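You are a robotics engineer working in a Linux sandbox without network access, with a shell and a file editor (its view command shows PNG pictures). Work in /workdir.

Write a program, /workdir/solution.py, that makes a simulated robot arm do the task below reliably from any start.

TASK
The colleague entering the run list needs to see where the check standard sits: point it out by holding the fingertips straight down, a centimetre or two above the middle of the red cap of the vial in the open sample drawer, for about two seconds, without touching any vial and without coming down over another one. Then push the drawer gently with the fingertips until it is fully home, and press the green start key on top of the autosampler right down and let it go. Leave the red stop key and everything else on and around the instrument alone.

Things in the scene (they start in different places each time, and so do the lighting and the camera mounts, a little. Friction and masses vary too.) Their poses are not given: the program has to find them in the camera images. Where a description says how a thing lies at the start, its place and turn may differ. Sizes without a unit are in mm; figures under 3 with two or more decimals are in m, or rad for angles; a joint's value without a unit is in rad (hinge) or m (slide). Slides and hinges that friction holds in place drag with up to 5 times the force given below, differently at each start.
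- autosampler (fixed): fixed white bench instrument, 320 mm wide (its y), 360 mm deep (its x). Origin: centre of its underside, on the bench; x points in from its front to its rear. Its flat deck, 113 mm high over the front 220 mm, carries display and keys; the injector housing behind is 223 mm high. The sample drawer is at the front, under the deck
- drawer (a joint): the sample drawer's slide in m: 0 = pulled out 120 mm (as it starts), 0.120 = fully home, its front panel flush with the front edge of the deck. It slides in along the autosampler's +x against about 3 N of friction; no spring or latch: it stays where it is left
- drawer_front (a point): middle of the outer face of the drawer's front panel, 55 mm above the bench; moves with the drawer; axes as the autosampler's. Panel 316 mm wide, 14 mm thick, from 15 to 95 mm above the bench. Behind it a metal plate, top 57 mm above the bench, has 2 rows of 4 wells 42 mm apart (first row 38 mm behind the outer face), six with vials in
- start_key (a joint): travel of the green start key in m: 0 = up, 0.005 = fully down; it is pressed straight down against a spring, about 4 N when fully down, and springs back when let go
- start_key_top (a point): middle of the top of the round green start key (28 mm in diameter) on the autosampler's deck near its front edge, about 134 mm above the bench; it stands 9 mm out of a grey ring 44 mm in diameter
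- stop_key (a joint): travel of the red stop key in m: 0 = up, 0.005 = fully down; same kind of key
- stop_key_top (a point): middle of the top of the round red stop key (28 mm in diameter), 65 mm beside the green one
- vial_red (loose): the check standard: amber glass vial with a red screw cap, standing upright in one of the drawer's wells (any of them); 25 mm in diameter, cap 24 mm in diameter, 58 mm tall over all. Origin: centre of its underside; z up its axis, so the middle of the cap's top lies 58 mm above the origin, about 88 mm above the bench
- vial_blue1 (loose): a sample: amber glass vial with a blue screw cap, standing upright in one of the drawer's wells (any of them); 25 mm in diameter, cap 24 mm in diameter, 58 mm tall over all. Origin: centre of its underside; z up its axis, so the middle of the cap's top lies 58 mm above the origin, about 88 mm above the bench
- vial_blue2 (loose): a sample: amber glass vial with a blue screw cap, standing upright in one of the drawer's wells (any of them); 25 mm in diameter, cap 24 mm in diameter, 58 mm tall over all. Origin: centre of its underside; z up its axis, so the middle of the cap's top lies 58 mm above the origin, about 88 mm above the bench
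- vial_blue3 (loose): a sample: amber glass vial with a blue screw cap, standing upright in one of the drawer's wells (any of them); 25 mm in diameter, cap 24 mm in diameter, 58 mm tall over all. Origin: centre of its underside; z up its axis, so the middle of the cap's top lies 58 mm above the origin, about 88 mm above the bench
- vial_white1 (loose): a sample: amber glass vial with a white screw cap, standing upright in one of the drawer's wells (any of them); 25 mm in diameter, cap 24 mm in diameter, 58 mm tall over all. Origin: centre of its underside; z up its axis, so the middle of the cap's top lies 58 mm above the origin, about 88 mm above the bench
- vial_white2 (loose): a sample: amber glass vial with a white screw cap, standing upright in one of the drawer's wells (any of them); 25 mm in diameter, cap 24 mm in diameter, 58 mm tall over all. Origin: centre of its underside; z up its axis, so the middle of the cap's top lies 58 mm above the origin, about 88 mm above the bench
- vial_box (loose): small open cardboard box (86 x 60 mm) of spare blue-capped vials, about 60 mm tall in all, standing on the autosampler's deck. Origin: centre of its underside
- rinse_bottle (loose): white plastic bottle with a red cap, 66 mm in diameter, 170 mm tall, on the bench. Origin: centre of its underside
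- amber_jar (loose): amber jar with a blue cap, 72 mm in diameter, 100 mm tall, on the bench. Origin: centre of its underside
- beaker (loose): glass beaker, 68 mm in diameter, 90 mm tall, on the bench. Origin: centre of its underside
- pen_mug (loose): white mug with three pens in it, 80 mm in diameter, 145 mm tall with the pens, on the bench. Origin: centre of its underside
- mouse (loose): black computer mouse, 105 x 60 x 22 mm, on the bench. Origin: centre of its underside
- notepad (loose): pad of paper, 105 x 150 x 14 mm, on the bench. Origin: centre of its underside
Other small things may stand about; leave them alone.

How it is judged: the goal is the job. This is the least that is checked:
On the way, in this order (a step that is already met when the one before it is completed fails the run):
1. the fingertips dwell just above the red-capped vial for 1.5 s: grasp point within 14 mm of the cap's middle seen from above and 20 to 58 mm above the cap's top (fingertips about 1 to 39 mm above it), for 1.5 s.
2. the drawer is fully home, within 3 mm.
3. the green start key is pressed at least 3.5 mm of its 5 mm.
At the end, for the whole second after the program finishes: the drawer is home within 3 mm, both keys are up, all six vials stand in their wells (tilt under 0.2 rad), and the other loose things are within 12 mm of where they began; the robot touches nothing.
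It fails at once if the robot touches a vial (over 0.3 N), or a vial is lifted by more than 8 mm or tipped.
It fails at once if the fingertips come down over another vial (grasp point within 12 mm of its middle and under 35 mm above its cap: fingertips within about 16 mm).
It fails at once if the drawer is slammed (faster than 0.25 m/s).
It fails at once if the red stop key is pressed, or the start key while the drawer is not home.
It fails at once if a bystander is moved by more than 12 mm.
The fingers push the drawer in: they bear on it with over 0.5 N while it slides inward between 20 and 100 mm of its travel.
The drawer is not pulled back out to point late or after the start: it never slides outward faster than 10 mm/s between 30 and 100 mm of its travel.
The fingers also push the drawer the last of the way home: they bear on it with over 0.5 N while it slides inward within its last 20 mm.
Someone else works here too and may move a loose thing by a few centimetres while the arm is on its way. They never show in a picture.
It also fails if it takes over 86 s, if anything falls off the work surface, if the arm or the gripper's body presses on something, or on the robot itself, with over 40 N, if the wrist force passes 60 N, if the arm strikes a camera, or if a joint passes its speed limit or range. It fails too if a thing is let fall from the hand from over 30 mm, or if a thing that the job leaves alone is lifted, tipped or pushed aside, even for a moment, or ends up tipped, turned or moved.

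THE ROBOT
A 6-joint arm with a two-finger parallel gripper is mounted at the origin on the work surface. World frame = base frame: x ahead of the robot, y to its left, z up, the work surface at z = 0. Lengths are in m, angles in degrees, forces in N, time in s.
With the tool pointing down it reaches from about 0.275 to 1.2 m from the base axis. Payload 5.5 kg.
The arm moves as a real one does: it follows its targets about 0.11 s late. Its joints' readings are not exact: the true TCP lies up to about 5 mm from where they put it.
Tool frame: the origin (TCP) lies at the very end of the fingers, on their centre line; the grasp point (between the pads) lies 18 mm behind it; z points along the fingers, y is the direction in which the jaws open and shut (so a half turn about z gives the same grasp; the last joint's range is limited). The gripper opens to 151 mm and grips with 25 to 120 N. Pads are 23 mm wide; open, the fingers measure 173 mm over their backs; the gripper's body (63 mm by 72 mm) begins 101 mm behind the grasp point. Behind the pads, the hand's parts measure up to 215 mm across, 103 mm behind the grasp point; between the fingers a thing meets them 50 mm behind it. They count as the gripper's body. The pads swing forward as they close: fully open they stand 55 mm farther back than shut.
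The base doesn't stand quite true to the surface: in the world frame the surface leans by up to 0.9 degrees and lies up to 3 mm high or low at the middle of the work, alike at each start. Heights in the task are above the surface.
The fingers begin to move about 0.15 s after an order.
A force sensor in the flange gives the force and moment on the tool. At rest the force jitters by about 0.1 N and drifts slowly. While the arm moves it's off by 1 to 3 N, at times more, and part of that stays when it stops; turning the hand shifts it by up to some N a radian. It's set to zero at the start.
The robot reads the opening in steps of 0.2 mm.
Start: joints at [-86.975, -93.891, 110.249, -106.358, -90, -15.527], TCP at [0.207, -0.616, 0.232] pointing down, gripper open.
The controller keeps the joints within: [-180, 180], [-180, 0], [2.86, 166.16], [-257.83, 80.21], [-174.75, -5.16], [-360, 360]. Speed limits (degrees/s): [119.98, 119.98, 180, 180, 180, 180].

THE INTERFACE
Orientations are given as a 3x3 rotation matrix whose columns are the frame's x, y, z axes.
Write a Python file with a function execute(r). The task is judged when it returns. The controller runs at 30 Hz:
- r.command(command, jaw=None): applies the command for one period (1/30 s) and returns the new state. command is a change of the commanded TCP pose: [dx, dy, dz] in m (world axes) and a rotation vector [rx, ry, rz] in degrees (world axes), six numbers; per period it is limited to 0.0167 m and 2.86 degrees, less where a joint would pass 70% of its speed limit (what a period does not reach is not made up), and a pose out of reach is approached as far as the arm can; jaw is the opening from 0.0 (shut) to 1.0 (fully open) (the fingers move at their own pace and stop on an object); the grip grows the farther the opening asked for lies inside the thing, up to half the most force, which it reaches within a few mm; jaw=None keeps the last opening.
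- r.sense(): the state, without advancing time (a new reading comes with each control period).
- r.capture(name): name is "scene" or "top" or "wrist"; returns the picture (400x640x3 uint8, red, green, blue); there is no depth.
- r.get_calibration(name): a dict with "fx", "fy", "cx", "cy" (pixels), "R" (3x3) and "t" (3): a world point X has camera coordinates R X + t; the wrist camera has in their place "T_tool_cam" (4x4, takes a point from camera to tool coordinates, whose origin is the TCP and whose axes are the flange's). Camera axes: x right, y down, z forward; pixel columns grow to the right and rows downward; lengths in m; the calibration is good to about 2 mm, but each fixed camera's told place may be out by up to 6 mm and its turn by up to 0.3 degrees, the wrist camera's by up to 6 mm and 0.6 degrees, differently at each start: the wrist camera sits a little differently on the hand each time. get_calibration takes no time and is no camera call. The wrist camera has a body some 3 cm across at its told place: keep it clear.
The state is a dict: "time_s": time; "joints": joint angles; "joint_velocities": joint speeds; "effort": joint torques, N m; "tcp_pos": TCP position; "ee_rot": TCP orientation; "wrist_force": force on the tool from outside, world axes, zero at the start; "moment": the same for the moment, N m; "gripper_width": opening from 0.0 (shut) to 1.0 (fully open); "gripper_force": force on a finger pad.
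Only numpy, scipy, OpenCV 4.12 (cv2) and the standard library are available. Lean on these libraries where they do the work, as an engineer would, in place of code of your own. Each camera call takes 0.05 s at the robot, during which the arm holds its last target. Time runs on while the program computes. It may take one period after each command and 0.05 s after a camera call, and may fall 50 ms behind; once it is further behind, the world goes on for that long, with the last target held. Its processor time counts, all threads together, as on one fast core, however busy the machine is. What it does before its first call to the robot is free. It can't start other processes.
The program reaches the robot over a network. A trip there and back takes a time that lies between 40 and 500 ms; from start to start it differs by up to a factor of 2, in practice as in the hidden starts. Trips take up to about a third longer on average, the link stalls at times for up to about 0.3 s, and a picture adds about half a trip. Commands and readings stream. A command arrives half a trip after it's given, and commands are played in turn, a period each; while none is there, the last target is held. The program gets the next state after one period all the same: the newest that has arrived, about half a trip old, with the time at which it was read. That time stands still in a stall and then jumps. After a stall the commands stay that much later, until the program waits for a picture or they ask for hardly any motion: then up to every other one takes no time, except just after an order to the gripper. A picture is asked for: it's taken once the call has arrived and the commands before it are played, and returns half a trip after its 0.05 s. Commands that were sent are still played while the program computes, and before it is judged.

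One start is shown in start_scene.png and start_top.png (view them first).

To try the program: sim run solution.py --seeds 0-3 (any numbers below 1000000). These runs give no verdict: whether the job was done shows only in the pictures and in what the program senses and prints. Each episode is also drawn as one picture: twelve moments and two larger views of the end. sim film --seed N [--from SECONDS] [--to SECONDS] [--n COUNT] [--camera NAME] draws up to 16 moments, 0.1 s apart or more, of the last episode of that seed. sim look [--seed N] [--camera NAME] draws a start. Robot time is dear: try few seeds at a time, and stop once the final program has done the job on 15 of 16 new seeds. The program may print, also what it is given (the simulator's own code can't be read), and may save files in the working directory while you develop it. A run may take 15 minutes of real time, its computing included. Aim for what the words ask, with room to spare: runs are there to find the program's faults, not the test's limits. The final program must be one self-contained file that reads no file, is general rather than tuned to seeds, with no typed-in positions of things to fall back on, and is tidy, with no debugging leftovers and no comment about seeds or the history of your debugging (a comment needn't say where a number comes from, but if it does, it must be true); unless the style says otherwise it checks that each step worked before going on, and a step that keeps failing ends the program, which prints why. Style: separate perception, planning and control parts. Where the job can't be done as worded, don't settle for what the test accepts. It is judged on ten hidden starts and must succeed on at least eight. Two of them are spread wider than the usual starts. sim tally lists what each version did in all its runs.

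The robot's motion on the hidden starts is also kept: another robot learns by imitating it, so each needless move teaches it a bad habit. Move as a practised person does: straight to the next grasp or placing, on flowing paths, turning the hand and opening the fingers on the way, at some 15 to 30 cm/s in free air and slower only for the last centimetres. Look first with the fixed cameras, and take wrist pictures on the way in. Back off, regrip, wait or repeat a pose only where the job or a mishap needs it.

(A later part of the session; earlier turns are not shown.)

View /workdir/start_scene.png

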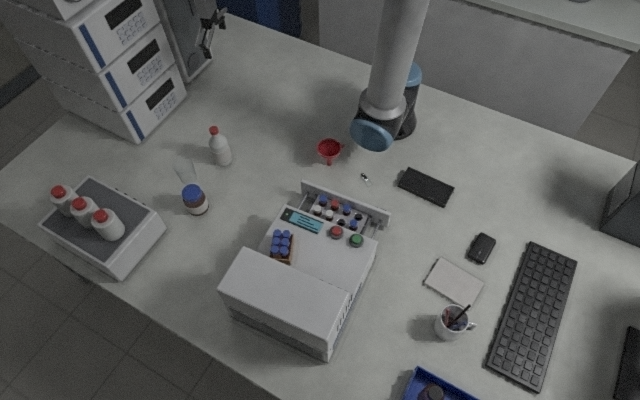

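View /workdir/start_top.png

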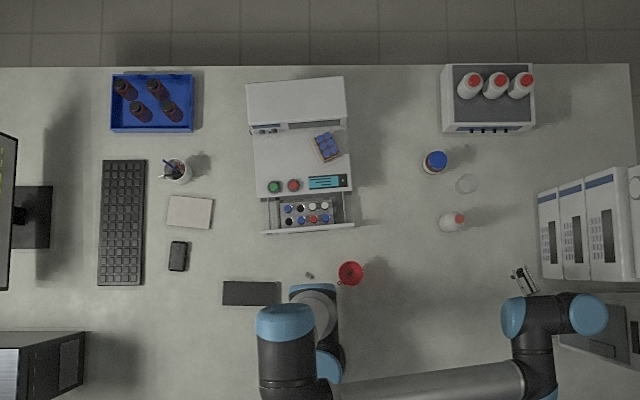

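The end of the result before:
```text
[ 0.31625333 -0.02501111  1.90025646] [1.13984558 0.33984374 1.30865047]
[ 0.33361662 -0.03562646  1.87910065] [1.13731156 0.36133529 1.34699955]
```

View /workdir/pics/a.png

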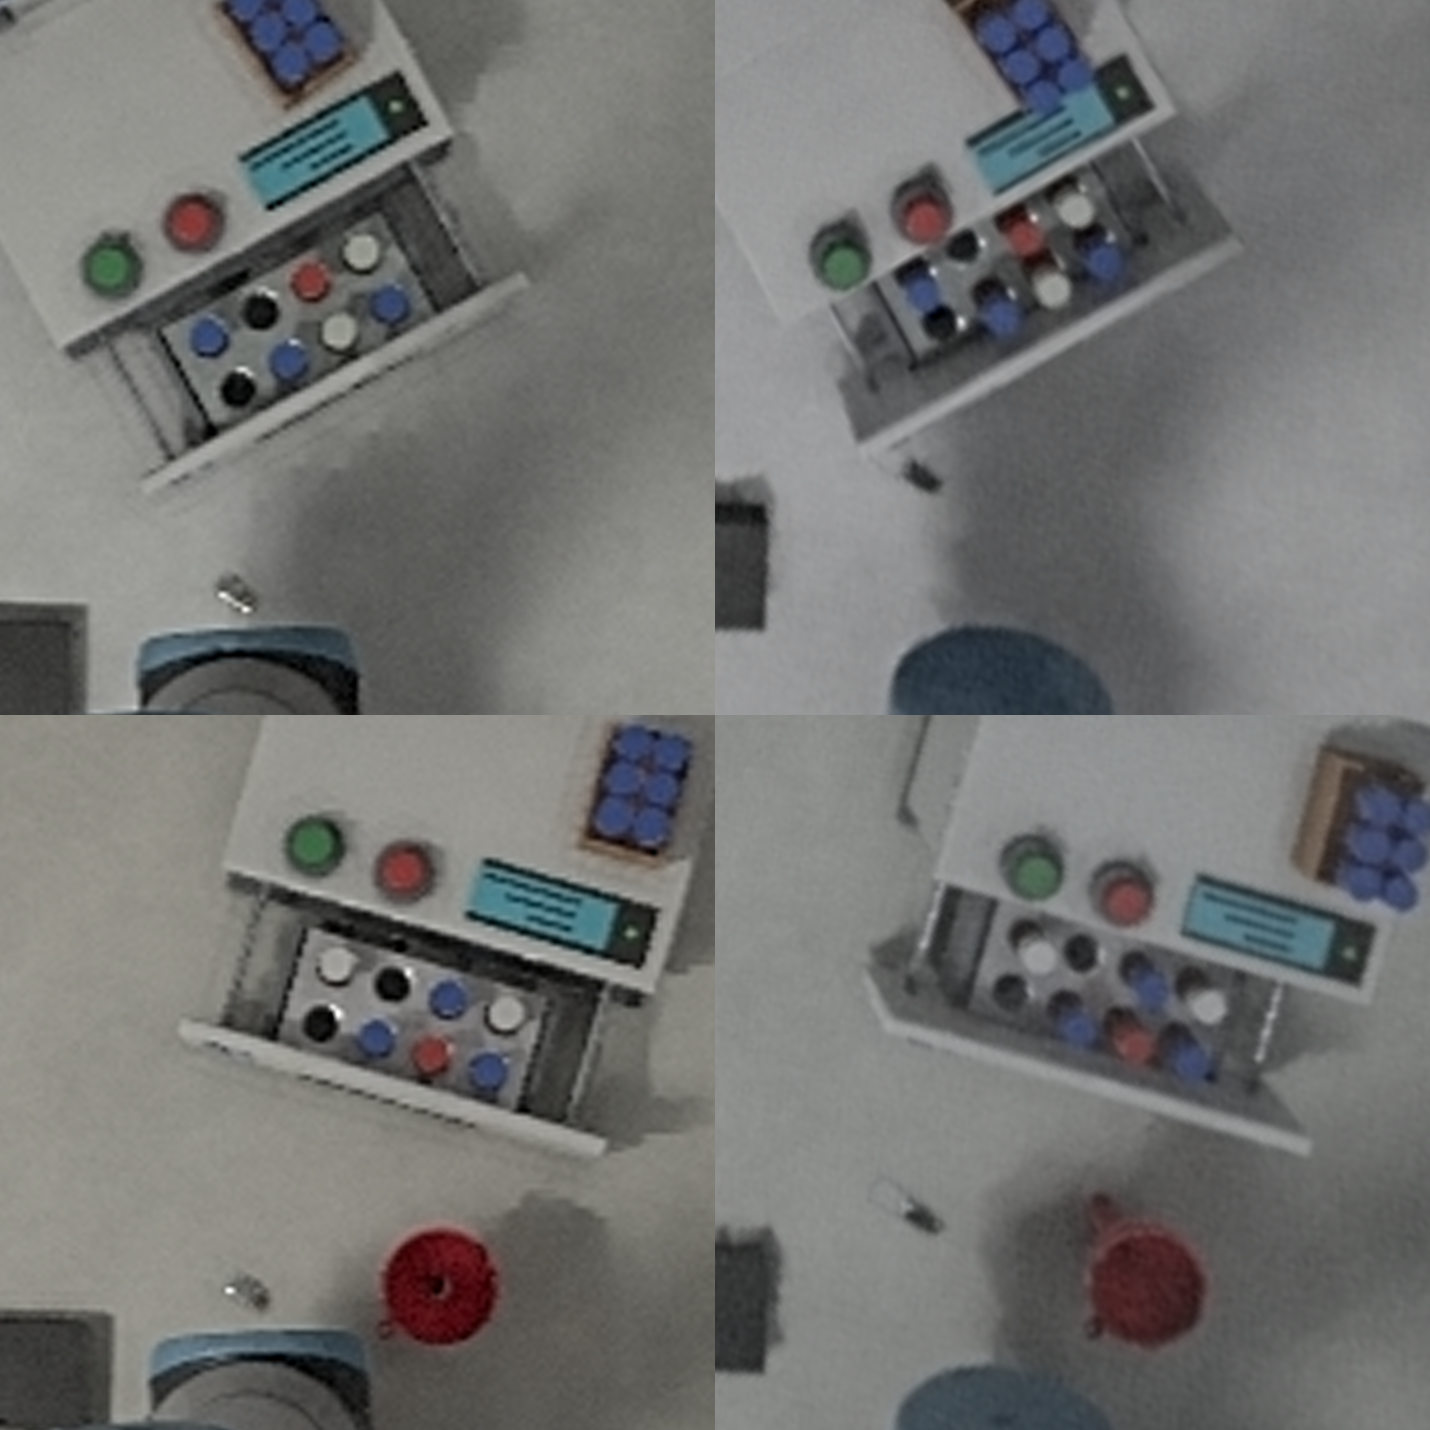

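```bash
cd /workdir; cat > dev/explore.py <<'E'
import numpy as np, cv2, pickle, os
from scipy.spatial.transform import Rotation as Rot
def blobs(im,h0,h1,s,amin):
    hsv=cv2.cvtColor(cv2.GaussianBlur(im,(0,0),0.7),cv2.COLOR_RGB2HSV_FULL).astype(float)
    h=hsv[...,0]*360/256
    m=(((h-h0)%360)<((h1-h0)%360))&(hsv[...,1]>s*255)&(hsv[...,2]>40)
    n,l,st,c=cv2.connectedComponentsWithStats(m.astype('u1'))
    return [(c[i],st[i,4]) for i in range(1,n) if st[i,4]>=amin]
def back(c,p,z):
    o=-c['R'].T@c['t'];d=c['R'].T@np.array([(p[0]-c['cx'])/c['fx'],(p[1]-c['cy'])/c['fy'],1])
    return o+d*(z-o[2])/d[2]
def execute(r):
    D={'log':[],'pics':[]}
    im=r.capture('top');c=r.get_calibration('top');D['top']=im;D['c_top']=c;D['c_wrist']=r.get_calibration('wrist')
    g=[back(c,p,.13) for p,a in blobs(im,100,160,.35,25)]
    rd=[back(c,p,.13) for p,a in blobs(im,340,20,.45,25)]
    g,k=min(((a,b) for a in g for b in rd),key=lambda q:abs(np.linalg.norm(q[0]-q[1])-.065))
    ey=(g-k)/np.linalg.norm(g-k);ex=np.cross(ey,[0,0,1]);yaw=np.arctan2(ex[1],ex[0])
    O=g-.032*ex-.113*ey;O[2]=0
    print(g,k,np.degrees(yaw),O)
    W=lambda x,y,z:O+x*ex+y*ey+np.array([0,0,z])
    s=r.sense();cur=[s['tcp_pos'].copy(),Rot.from_matrix(s['ee_rot'])]
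    ori=lambda dy=0,t=0:Rot.from_euler('z',yaw+np.radians(dy))*Rot.from_euler('y',-t,degrees=True)*Rot.from_euler('x',np.pi)
    def step(p,R):
        s=r.command(np.r_[p-cur[0],(R*cur[1].inv()).as_rotvec(degrees=True)],0.);cur[0]=p;cur[1]=R
        D['log'].append((p,s));return s
    def go(p,R,T):
        p0,R0=cur;w=(R*R0.inv()).as_rotvec();n=int(T*30)
        for i in range(1,n+1):
            u=i/n;u=u*u*(3-2*u);step(p0+(p-p0)*u,Rot.from_rotvec(w*u)*R0)
    def pic(name='wrist'):
        for i in range(12):step(*cur)
        im=r.capture(name);s=step(*cur);D['pics'].append((im,s))
    pic()
    go(W(-.06,0,.23),ori(),3.5);pic()
    go(W(-.06,.02,.17),ori(),.8);pic()
    go(W(-.06,.02,.19),ori(60),1.5);pic()
    go(W(-.06,.02,.19),ori(-60),2.5);pic()
    go(W(-.06,.02,.19),ori(0,-20),1.5);pic()
    go(W(-.06,.0,.125),ori(),1.2);pic()
    go(W(-.16,.0,.125),ori(),1);go(W(-.16,.0,.07),ori(0,8),1);pic()
    go(W(-.035,.0,.07),ori(0,8),2.5);pic()
    f0=r.sense()['wrist_force']
    for i in range(300):
        s=step(cur[0]+ex*.005/30,cur[1])
        if -(s['wrist_force']-f0)@ex>14:break
    pic()
    go(cur[0]-.02*ex,cur[1],.5);go(cur[0]+[0,0,.1],ori(),1);pic()
    go(W(.032,.113,.165),ori(),1);go(W(.032,.113,.148),ori(),.5);pic()
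    f0=r.sense()['wrist_force']
    for i in range(200):
        s=step(cur[0]-[0,0,.005/30],cur[1])
        if (s['wrist_force']-f0)[2]>9:break
    pic();go(cur[0]+[0,0,.04],cur[1],.7);pic()
    D['O']=O;D['yaw']=yaw
    k=len([f for f in os.listdir('/workdir/data') if f.startswith('e')])
    pickle.dump(D,open('/workdir/data/e%02d.pkl'%k,'wb'))
E
sim run dev/explore.py --seeds 1; python3 -c "
import cv2,pickle,numpy as np
d=pickle.load(open('data/e00.pkl','rb'));ims=[p[0] for p in d['pics']];print(len(ims))
ims+=[ims[0]*0]*(15-len(ims))
cv2.imwrite('pics/a.png',np.vstack([np.hstack(ims[i*3:i*3+3]) for i in range(5)])[...,::-1])"; ls pics
```

View /workdir/pics/a.png

```text
seed 1: stopped at 0.30 s: the program stopped with an error, or used up its computing time (0.3 s)
  peaks (forces smoothed over 0.04 s; joint_speed as a share of its limit): {'wrist_N': 0.02, 'joint_speed': 0.0}
  printed:
    Traceback (most recent call last):
      File "/workdir/dev/explore.py", line 17, in execute
        g,k=min(((a,b) for a in g for b in rd),key=lambda q:abs(np.linalg.norm(q[0]-q[1])-.065))
            ~~~^^^^^^^^^^^^^^^^^^^^^^^^^^^^^^^^^^^^^^^^^^^^^^^^^^^^^^^^^^^^^^^^^^^^^^^^^^^^^^^^^
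    ValueError: min() iterable argument is empty
1 run
a.png
b.png
look_1.png
look_10.png
look_11.png
look_12.png
look_2.png
look_3.png
look_4.png
look_5.png
look_6.png
look_7.png
look_8.png
look_9.png
Traceback (most recent call last):
  File "<string>", line 3, in <module>
    d=pickle.load(open('data/e00.pkl','rb'));ims=[p[0] for p in d['pics']];print(len(ims))
                  ~~~~^^^^^^^^^^^^^^^^^^^^^
FileNotFoundError: [Errno 2] No such file or directory: 'data/e00.pkl'
```

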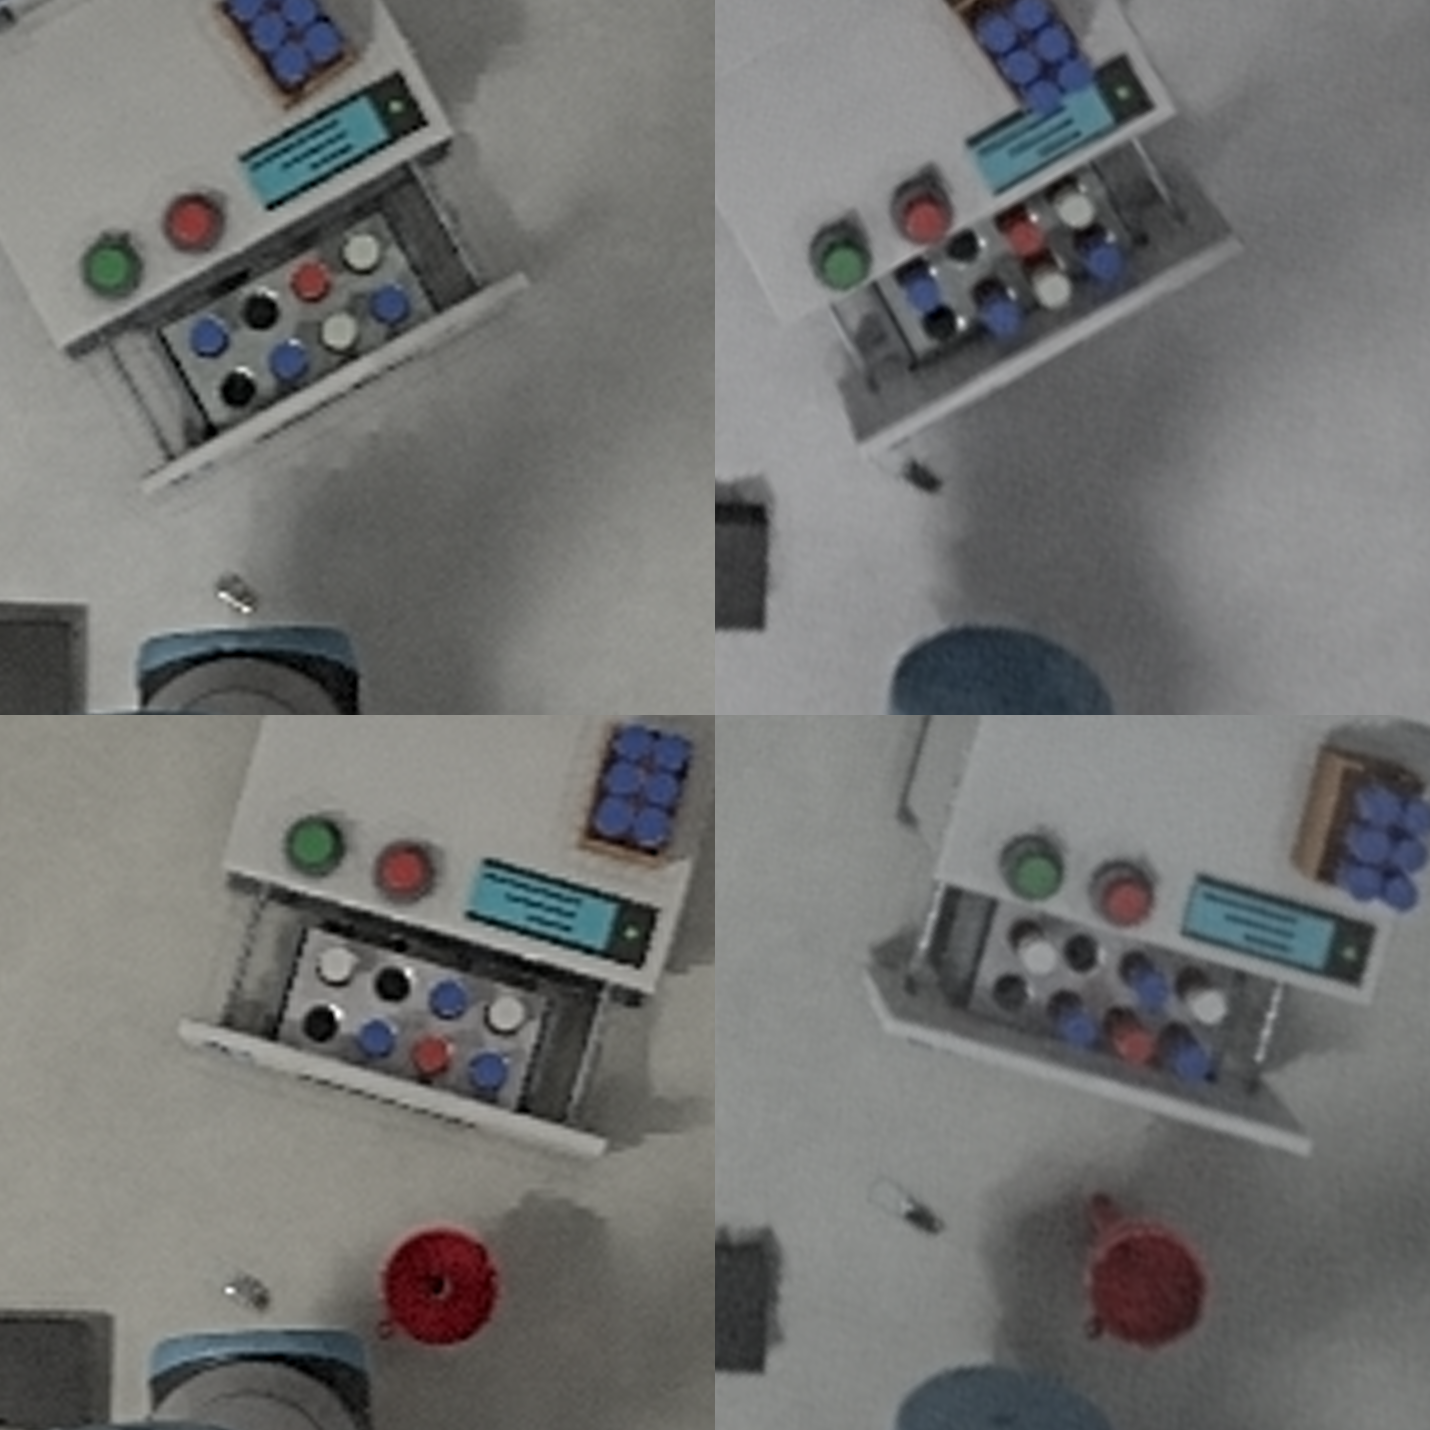

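```bash
cd /workdir; python3 -c "
import sys;sys.path.append('dev')
from explore import *
d=pickle.load(open('data/g01.pkl','rb'));im=d['top']
hsv=cv2.cvtColor(im,cv2.COLOR_RGB2HSV_FULL)
for p in [(323,174),(343,180),(349,219),(352,207),(374,184)]:print(im[p[1],p[0]],hsv[p[1],p[0]]*[360/256,1/255,1/255])
print(blobs(im,100,160,.35,10),blobs(im,340,20,.45,10))
"
```

```text
[ 57 103  64] [129.375        0.44705882   0.40392157]
[129  55  53] [1.40625    0.58823529 0.50588235]
[126  61  59] [1.40625    0.53333333 0.49411765]
[ 58  71 111] [225.           0.47843137   0.43529412]
[10 48 56] [189.84375      0.81960784   0.21960784]
[(array([323.        , 173.78947368]), np.int32(19))] [(array([476.87096774,  73.75268817]), np.int32(93)), (array([503.62765957,  73.87234043]), np.int32(94)), (array([530.12244898,  73.67346939]), np.int32(98)), (array([342.09756098, 178.70731707]), np.int32(41)), (array([454.41463415, 204.97560976]), np.int32(41)), (array([348.64, 218.24]), np.int32(25)), (array([350.57531381, 268.19246862]), np.int32(478))]
```

```bash
cd /workdir; sed -i 's/blobs(im,100,160,.35,25)/blobs(im,100,160,.22,25)/; s/blobs(im,340,20,.45,25)/blobs(im,340,20,.3,25)/' dev/explore.py
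python3 -c "
import sys;sys.path.append('dev')
from explore import *
d=pickle.load(open('data/g01.pkl','rb'));im=d['top']
print(blobs(im,100,160,.22,25),blobs(im,340,20,.3,25))
assert len(blobs(im,100,160,.22,25))==1" && sim run dev/explore.py --seeds 1; python3 -c "
import cv2,pickle,numpy as np
d=pickle.load(open('data/e00.pkl','rb'));ims=[p[0] for p in d['pics']];print(len(ims))
ims+=[ims[0]*0]*(15-len(ims))
cv2.imwrite('pics/a.png',np.vstack([np.hstack(ims[i*3:i*3+3]) for i in range(5)])[...,::-1])"; ls pics
```

View /workdir/pics/a.png

```text
[(array([323.33333333, 173.77777778]), np.int32(72))] [(array([476.82258065,  73.81451613]), np.int32(124)), (array([503.50806452,  73.69354839]), np.int32(124)), (array([530.04724409,  73.51181102]), np.int32(127)), (array([342.25675676, 179.        ]), np.int32(74)), (array([454.40540541, 204.91891892]), np.int32(74)), (array([348.29090909, 218.70909091]), np.int32(55)), (array([350.48888889, 268.27592593]), np.int32(540))]
seed 1: stopped at 28.14 s: the force at the wrist passed 60 N (28.14 s)
  peaks (forces smoothed over 0.04 s; joint_speed as a share of its limit): {'wrist_N': 60.03, 'joint_speed': 0.4}
  printed:
    [0.51258334 0.12126302 0.13      ] [0.54366751 0.06494546 0.13      ] 28.896264893425297 [0.53917193 0.00686876 0.        ]
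seed 1 drawn, picture: /workdir/pics/film_4_1.png
1 run
a.png
b.png
film_4_1.png
look_1.png
look_10.png
look_11.png
look_12.png
look_2.png
look_3.png
look_4.png
look_5.png
look_6.png
look_7.png
look_8.png
look_9.png
Traceback (most recent call last):
  File "<string>", line 3, in <module>
    d=pickle.load(open('data/e00.pkl','rb'));ims=[p[0] for p in d['pics']];print(len(ims))
                  ~~~~^^^^^^^^^^^^^^^^^^^^^
FileNotFoundError: [Errno 2] No such file or directory: 'data/e00.pkl'
```

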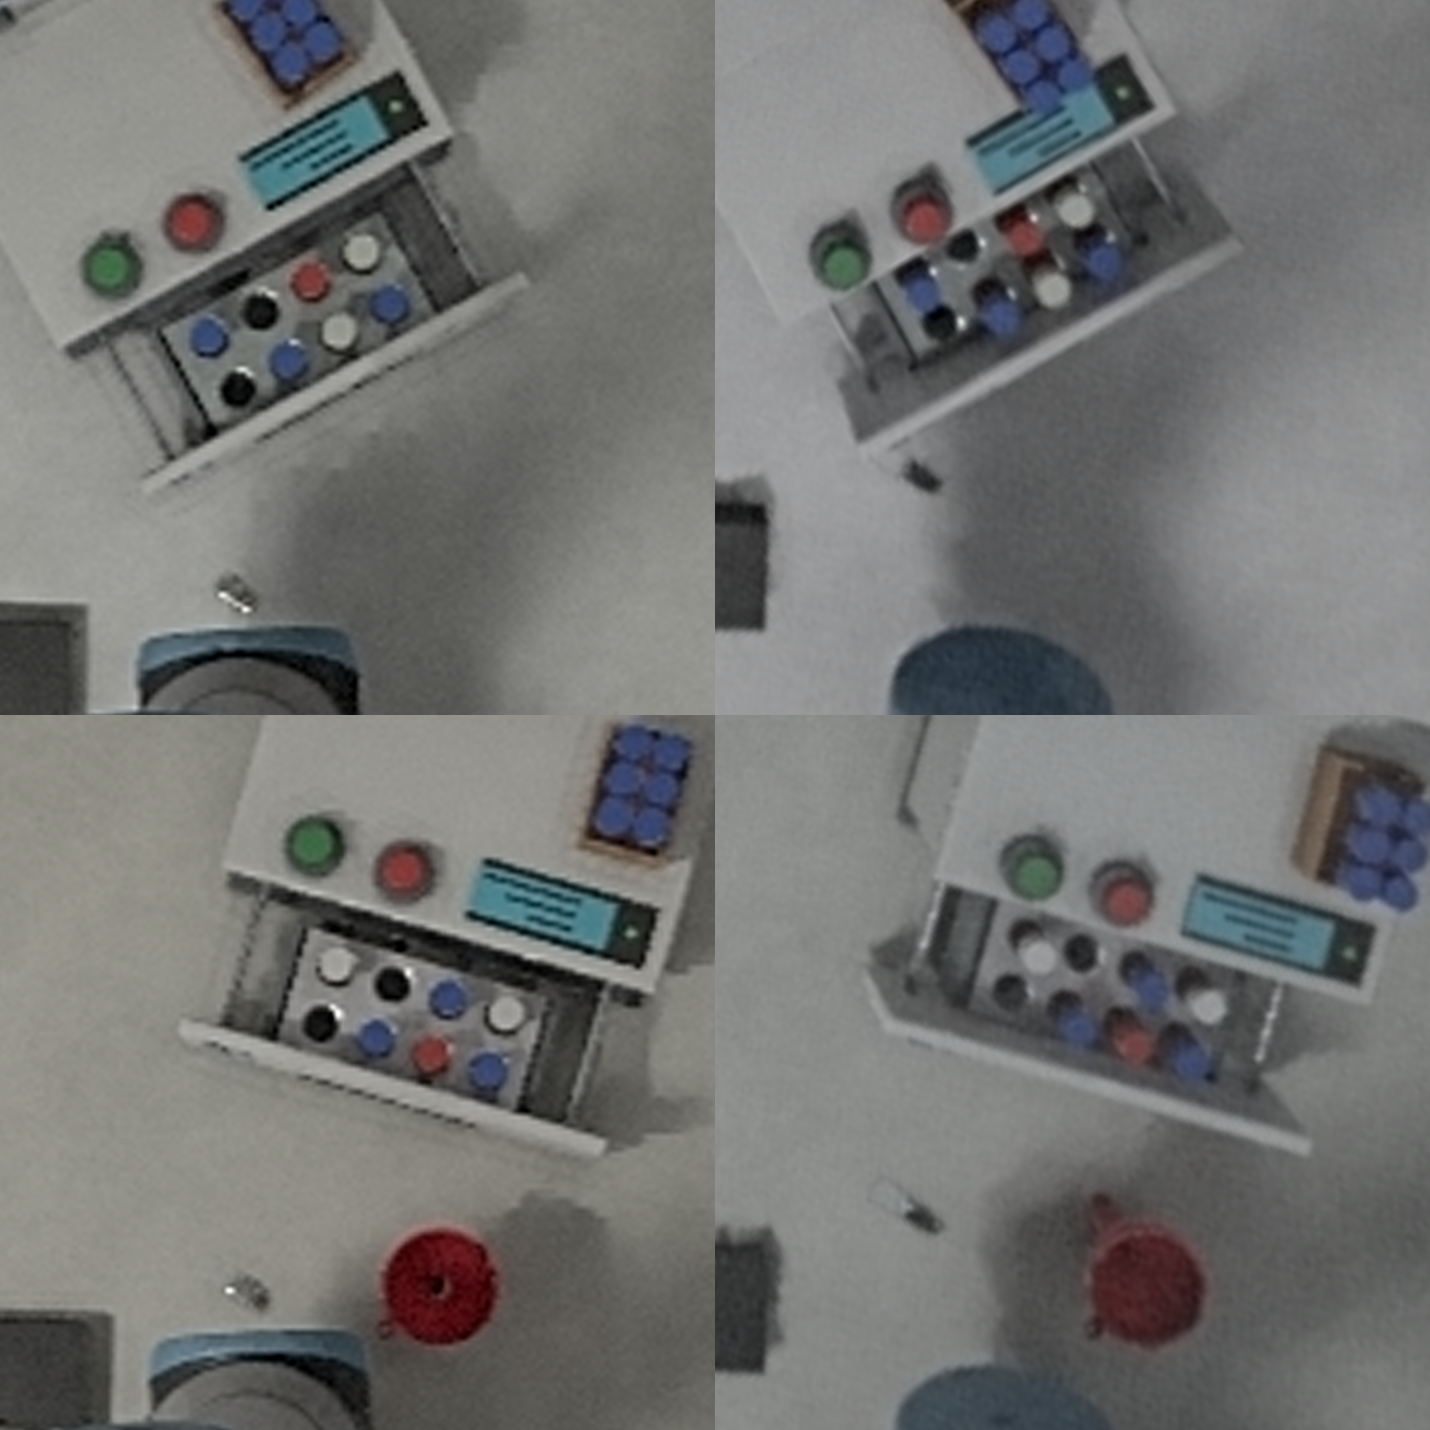

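View /workdir/pics/film_4_1.png

```bash
cd /workdir; sim film --seed 1 --from 4 --to 28.1 --n 16 --camera wrist
```

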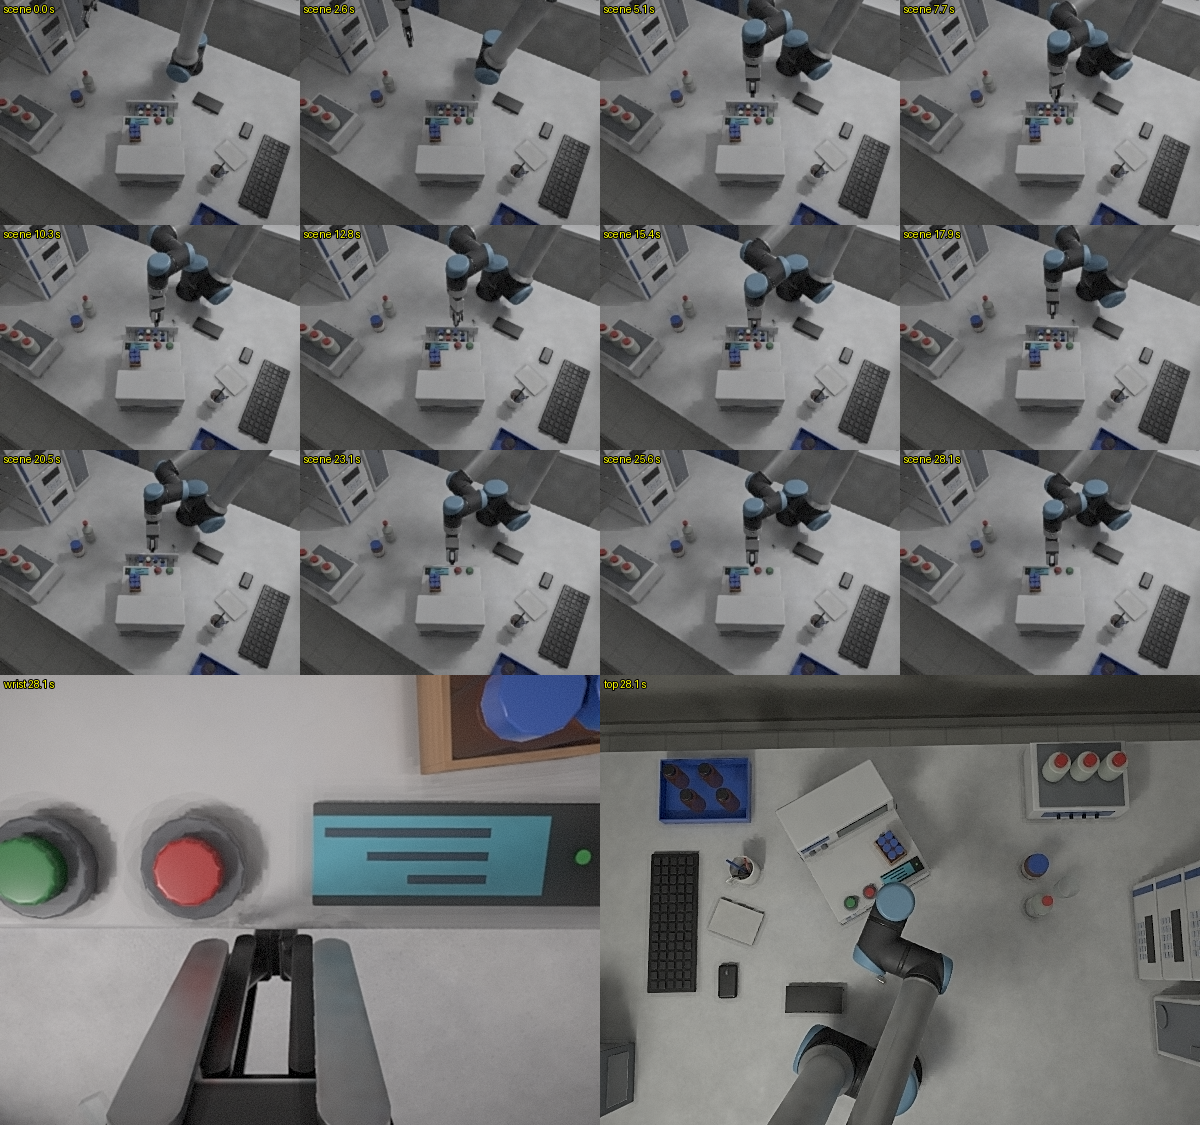

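```text
picture: /workdir/pics/part_0_1.png
```

View /workdir/pics/part_0_1.png

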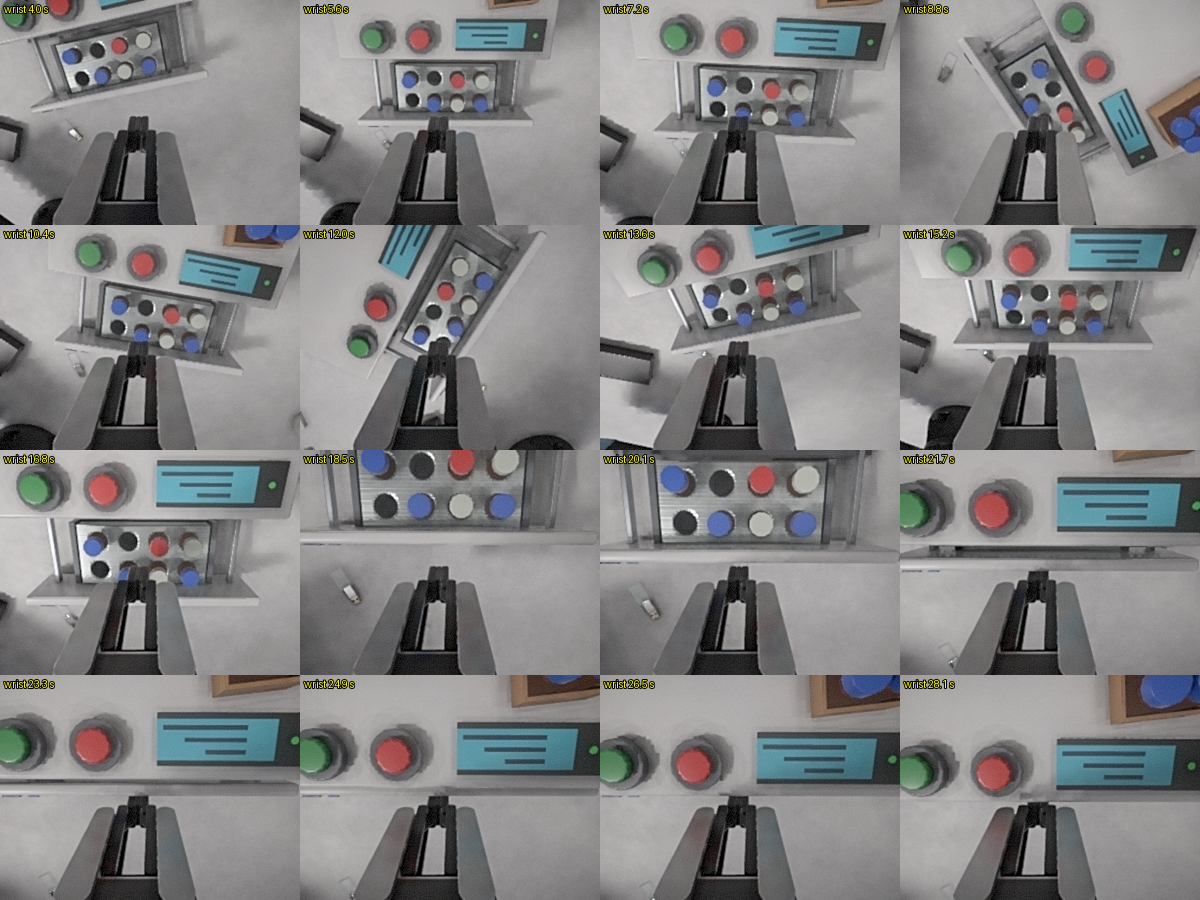

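```bash
cd /workdir; python3 - <<'E'
s=open('dev/explore.py').read()
s=s.replace("D['pics'].append((im,s))","D['pics'].append((im,s));pickle.dump(D,open('/workdir/data/e00.pkl','wb'))")
s=s.replace("    s=r.sense();cur","    D['O']=O;D['yaw']=yaw\n    s=r.sense();cur")
s=s.replace("go(W(-.035,.0,.07),ori(0,8),2.5)","go(W(-.023,.0,.07),ori(0,8),2.5)")
s=s.replace("ex*.005/30","ex*.002/30").replace("@ex>14","@ex>7").replace("range(300)","range(400)")
s=s.replace("[0,0,.005/30]","[0,0,.002/30]").replace("range(200)","range(400)").replace("[2]>9","[2]>7").replace(".113,.148",".113,.144")
s=s[:s.index("    D['O']=O;D['yaw']=yaw\n    k=")]
open('dev/explore.py','w').write(s)
E
sim run dev/explore.py --seeds 0; python3 -c "
import cv2,pickle,numpy as np
d=pickle.load(open('data/e00.pkl','rb'));ims=[p[0] for p in d['pics']];print(len(ims))
ims+=[ims[0]*0]*(15-len(ims))
cv2.imwrite('pics/a.png',np.vstack([np.hstack(ims[i*3:i*3+3]) for i in range(5)])[...,::-1])"
```

View /workdir/pics/a.png

```text
seed 0: ran (45.75 s)
  peaks (forces smoothed over 0.04 s; joint_speed as a share of its limit): {'wrist_N': 32.41, 'joint_speed': 0.4}
  printed:
    [ 0.60777228 -0.02099429  0.13      ] [ 0.59015046 -0.08344587  0.13      ] -15.757353955411675 [ 0.54628809 -0.12105775  0.        ]
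seed 0 drawn, picture: /workdir/pics/film_5_0.png
1 run
14
```

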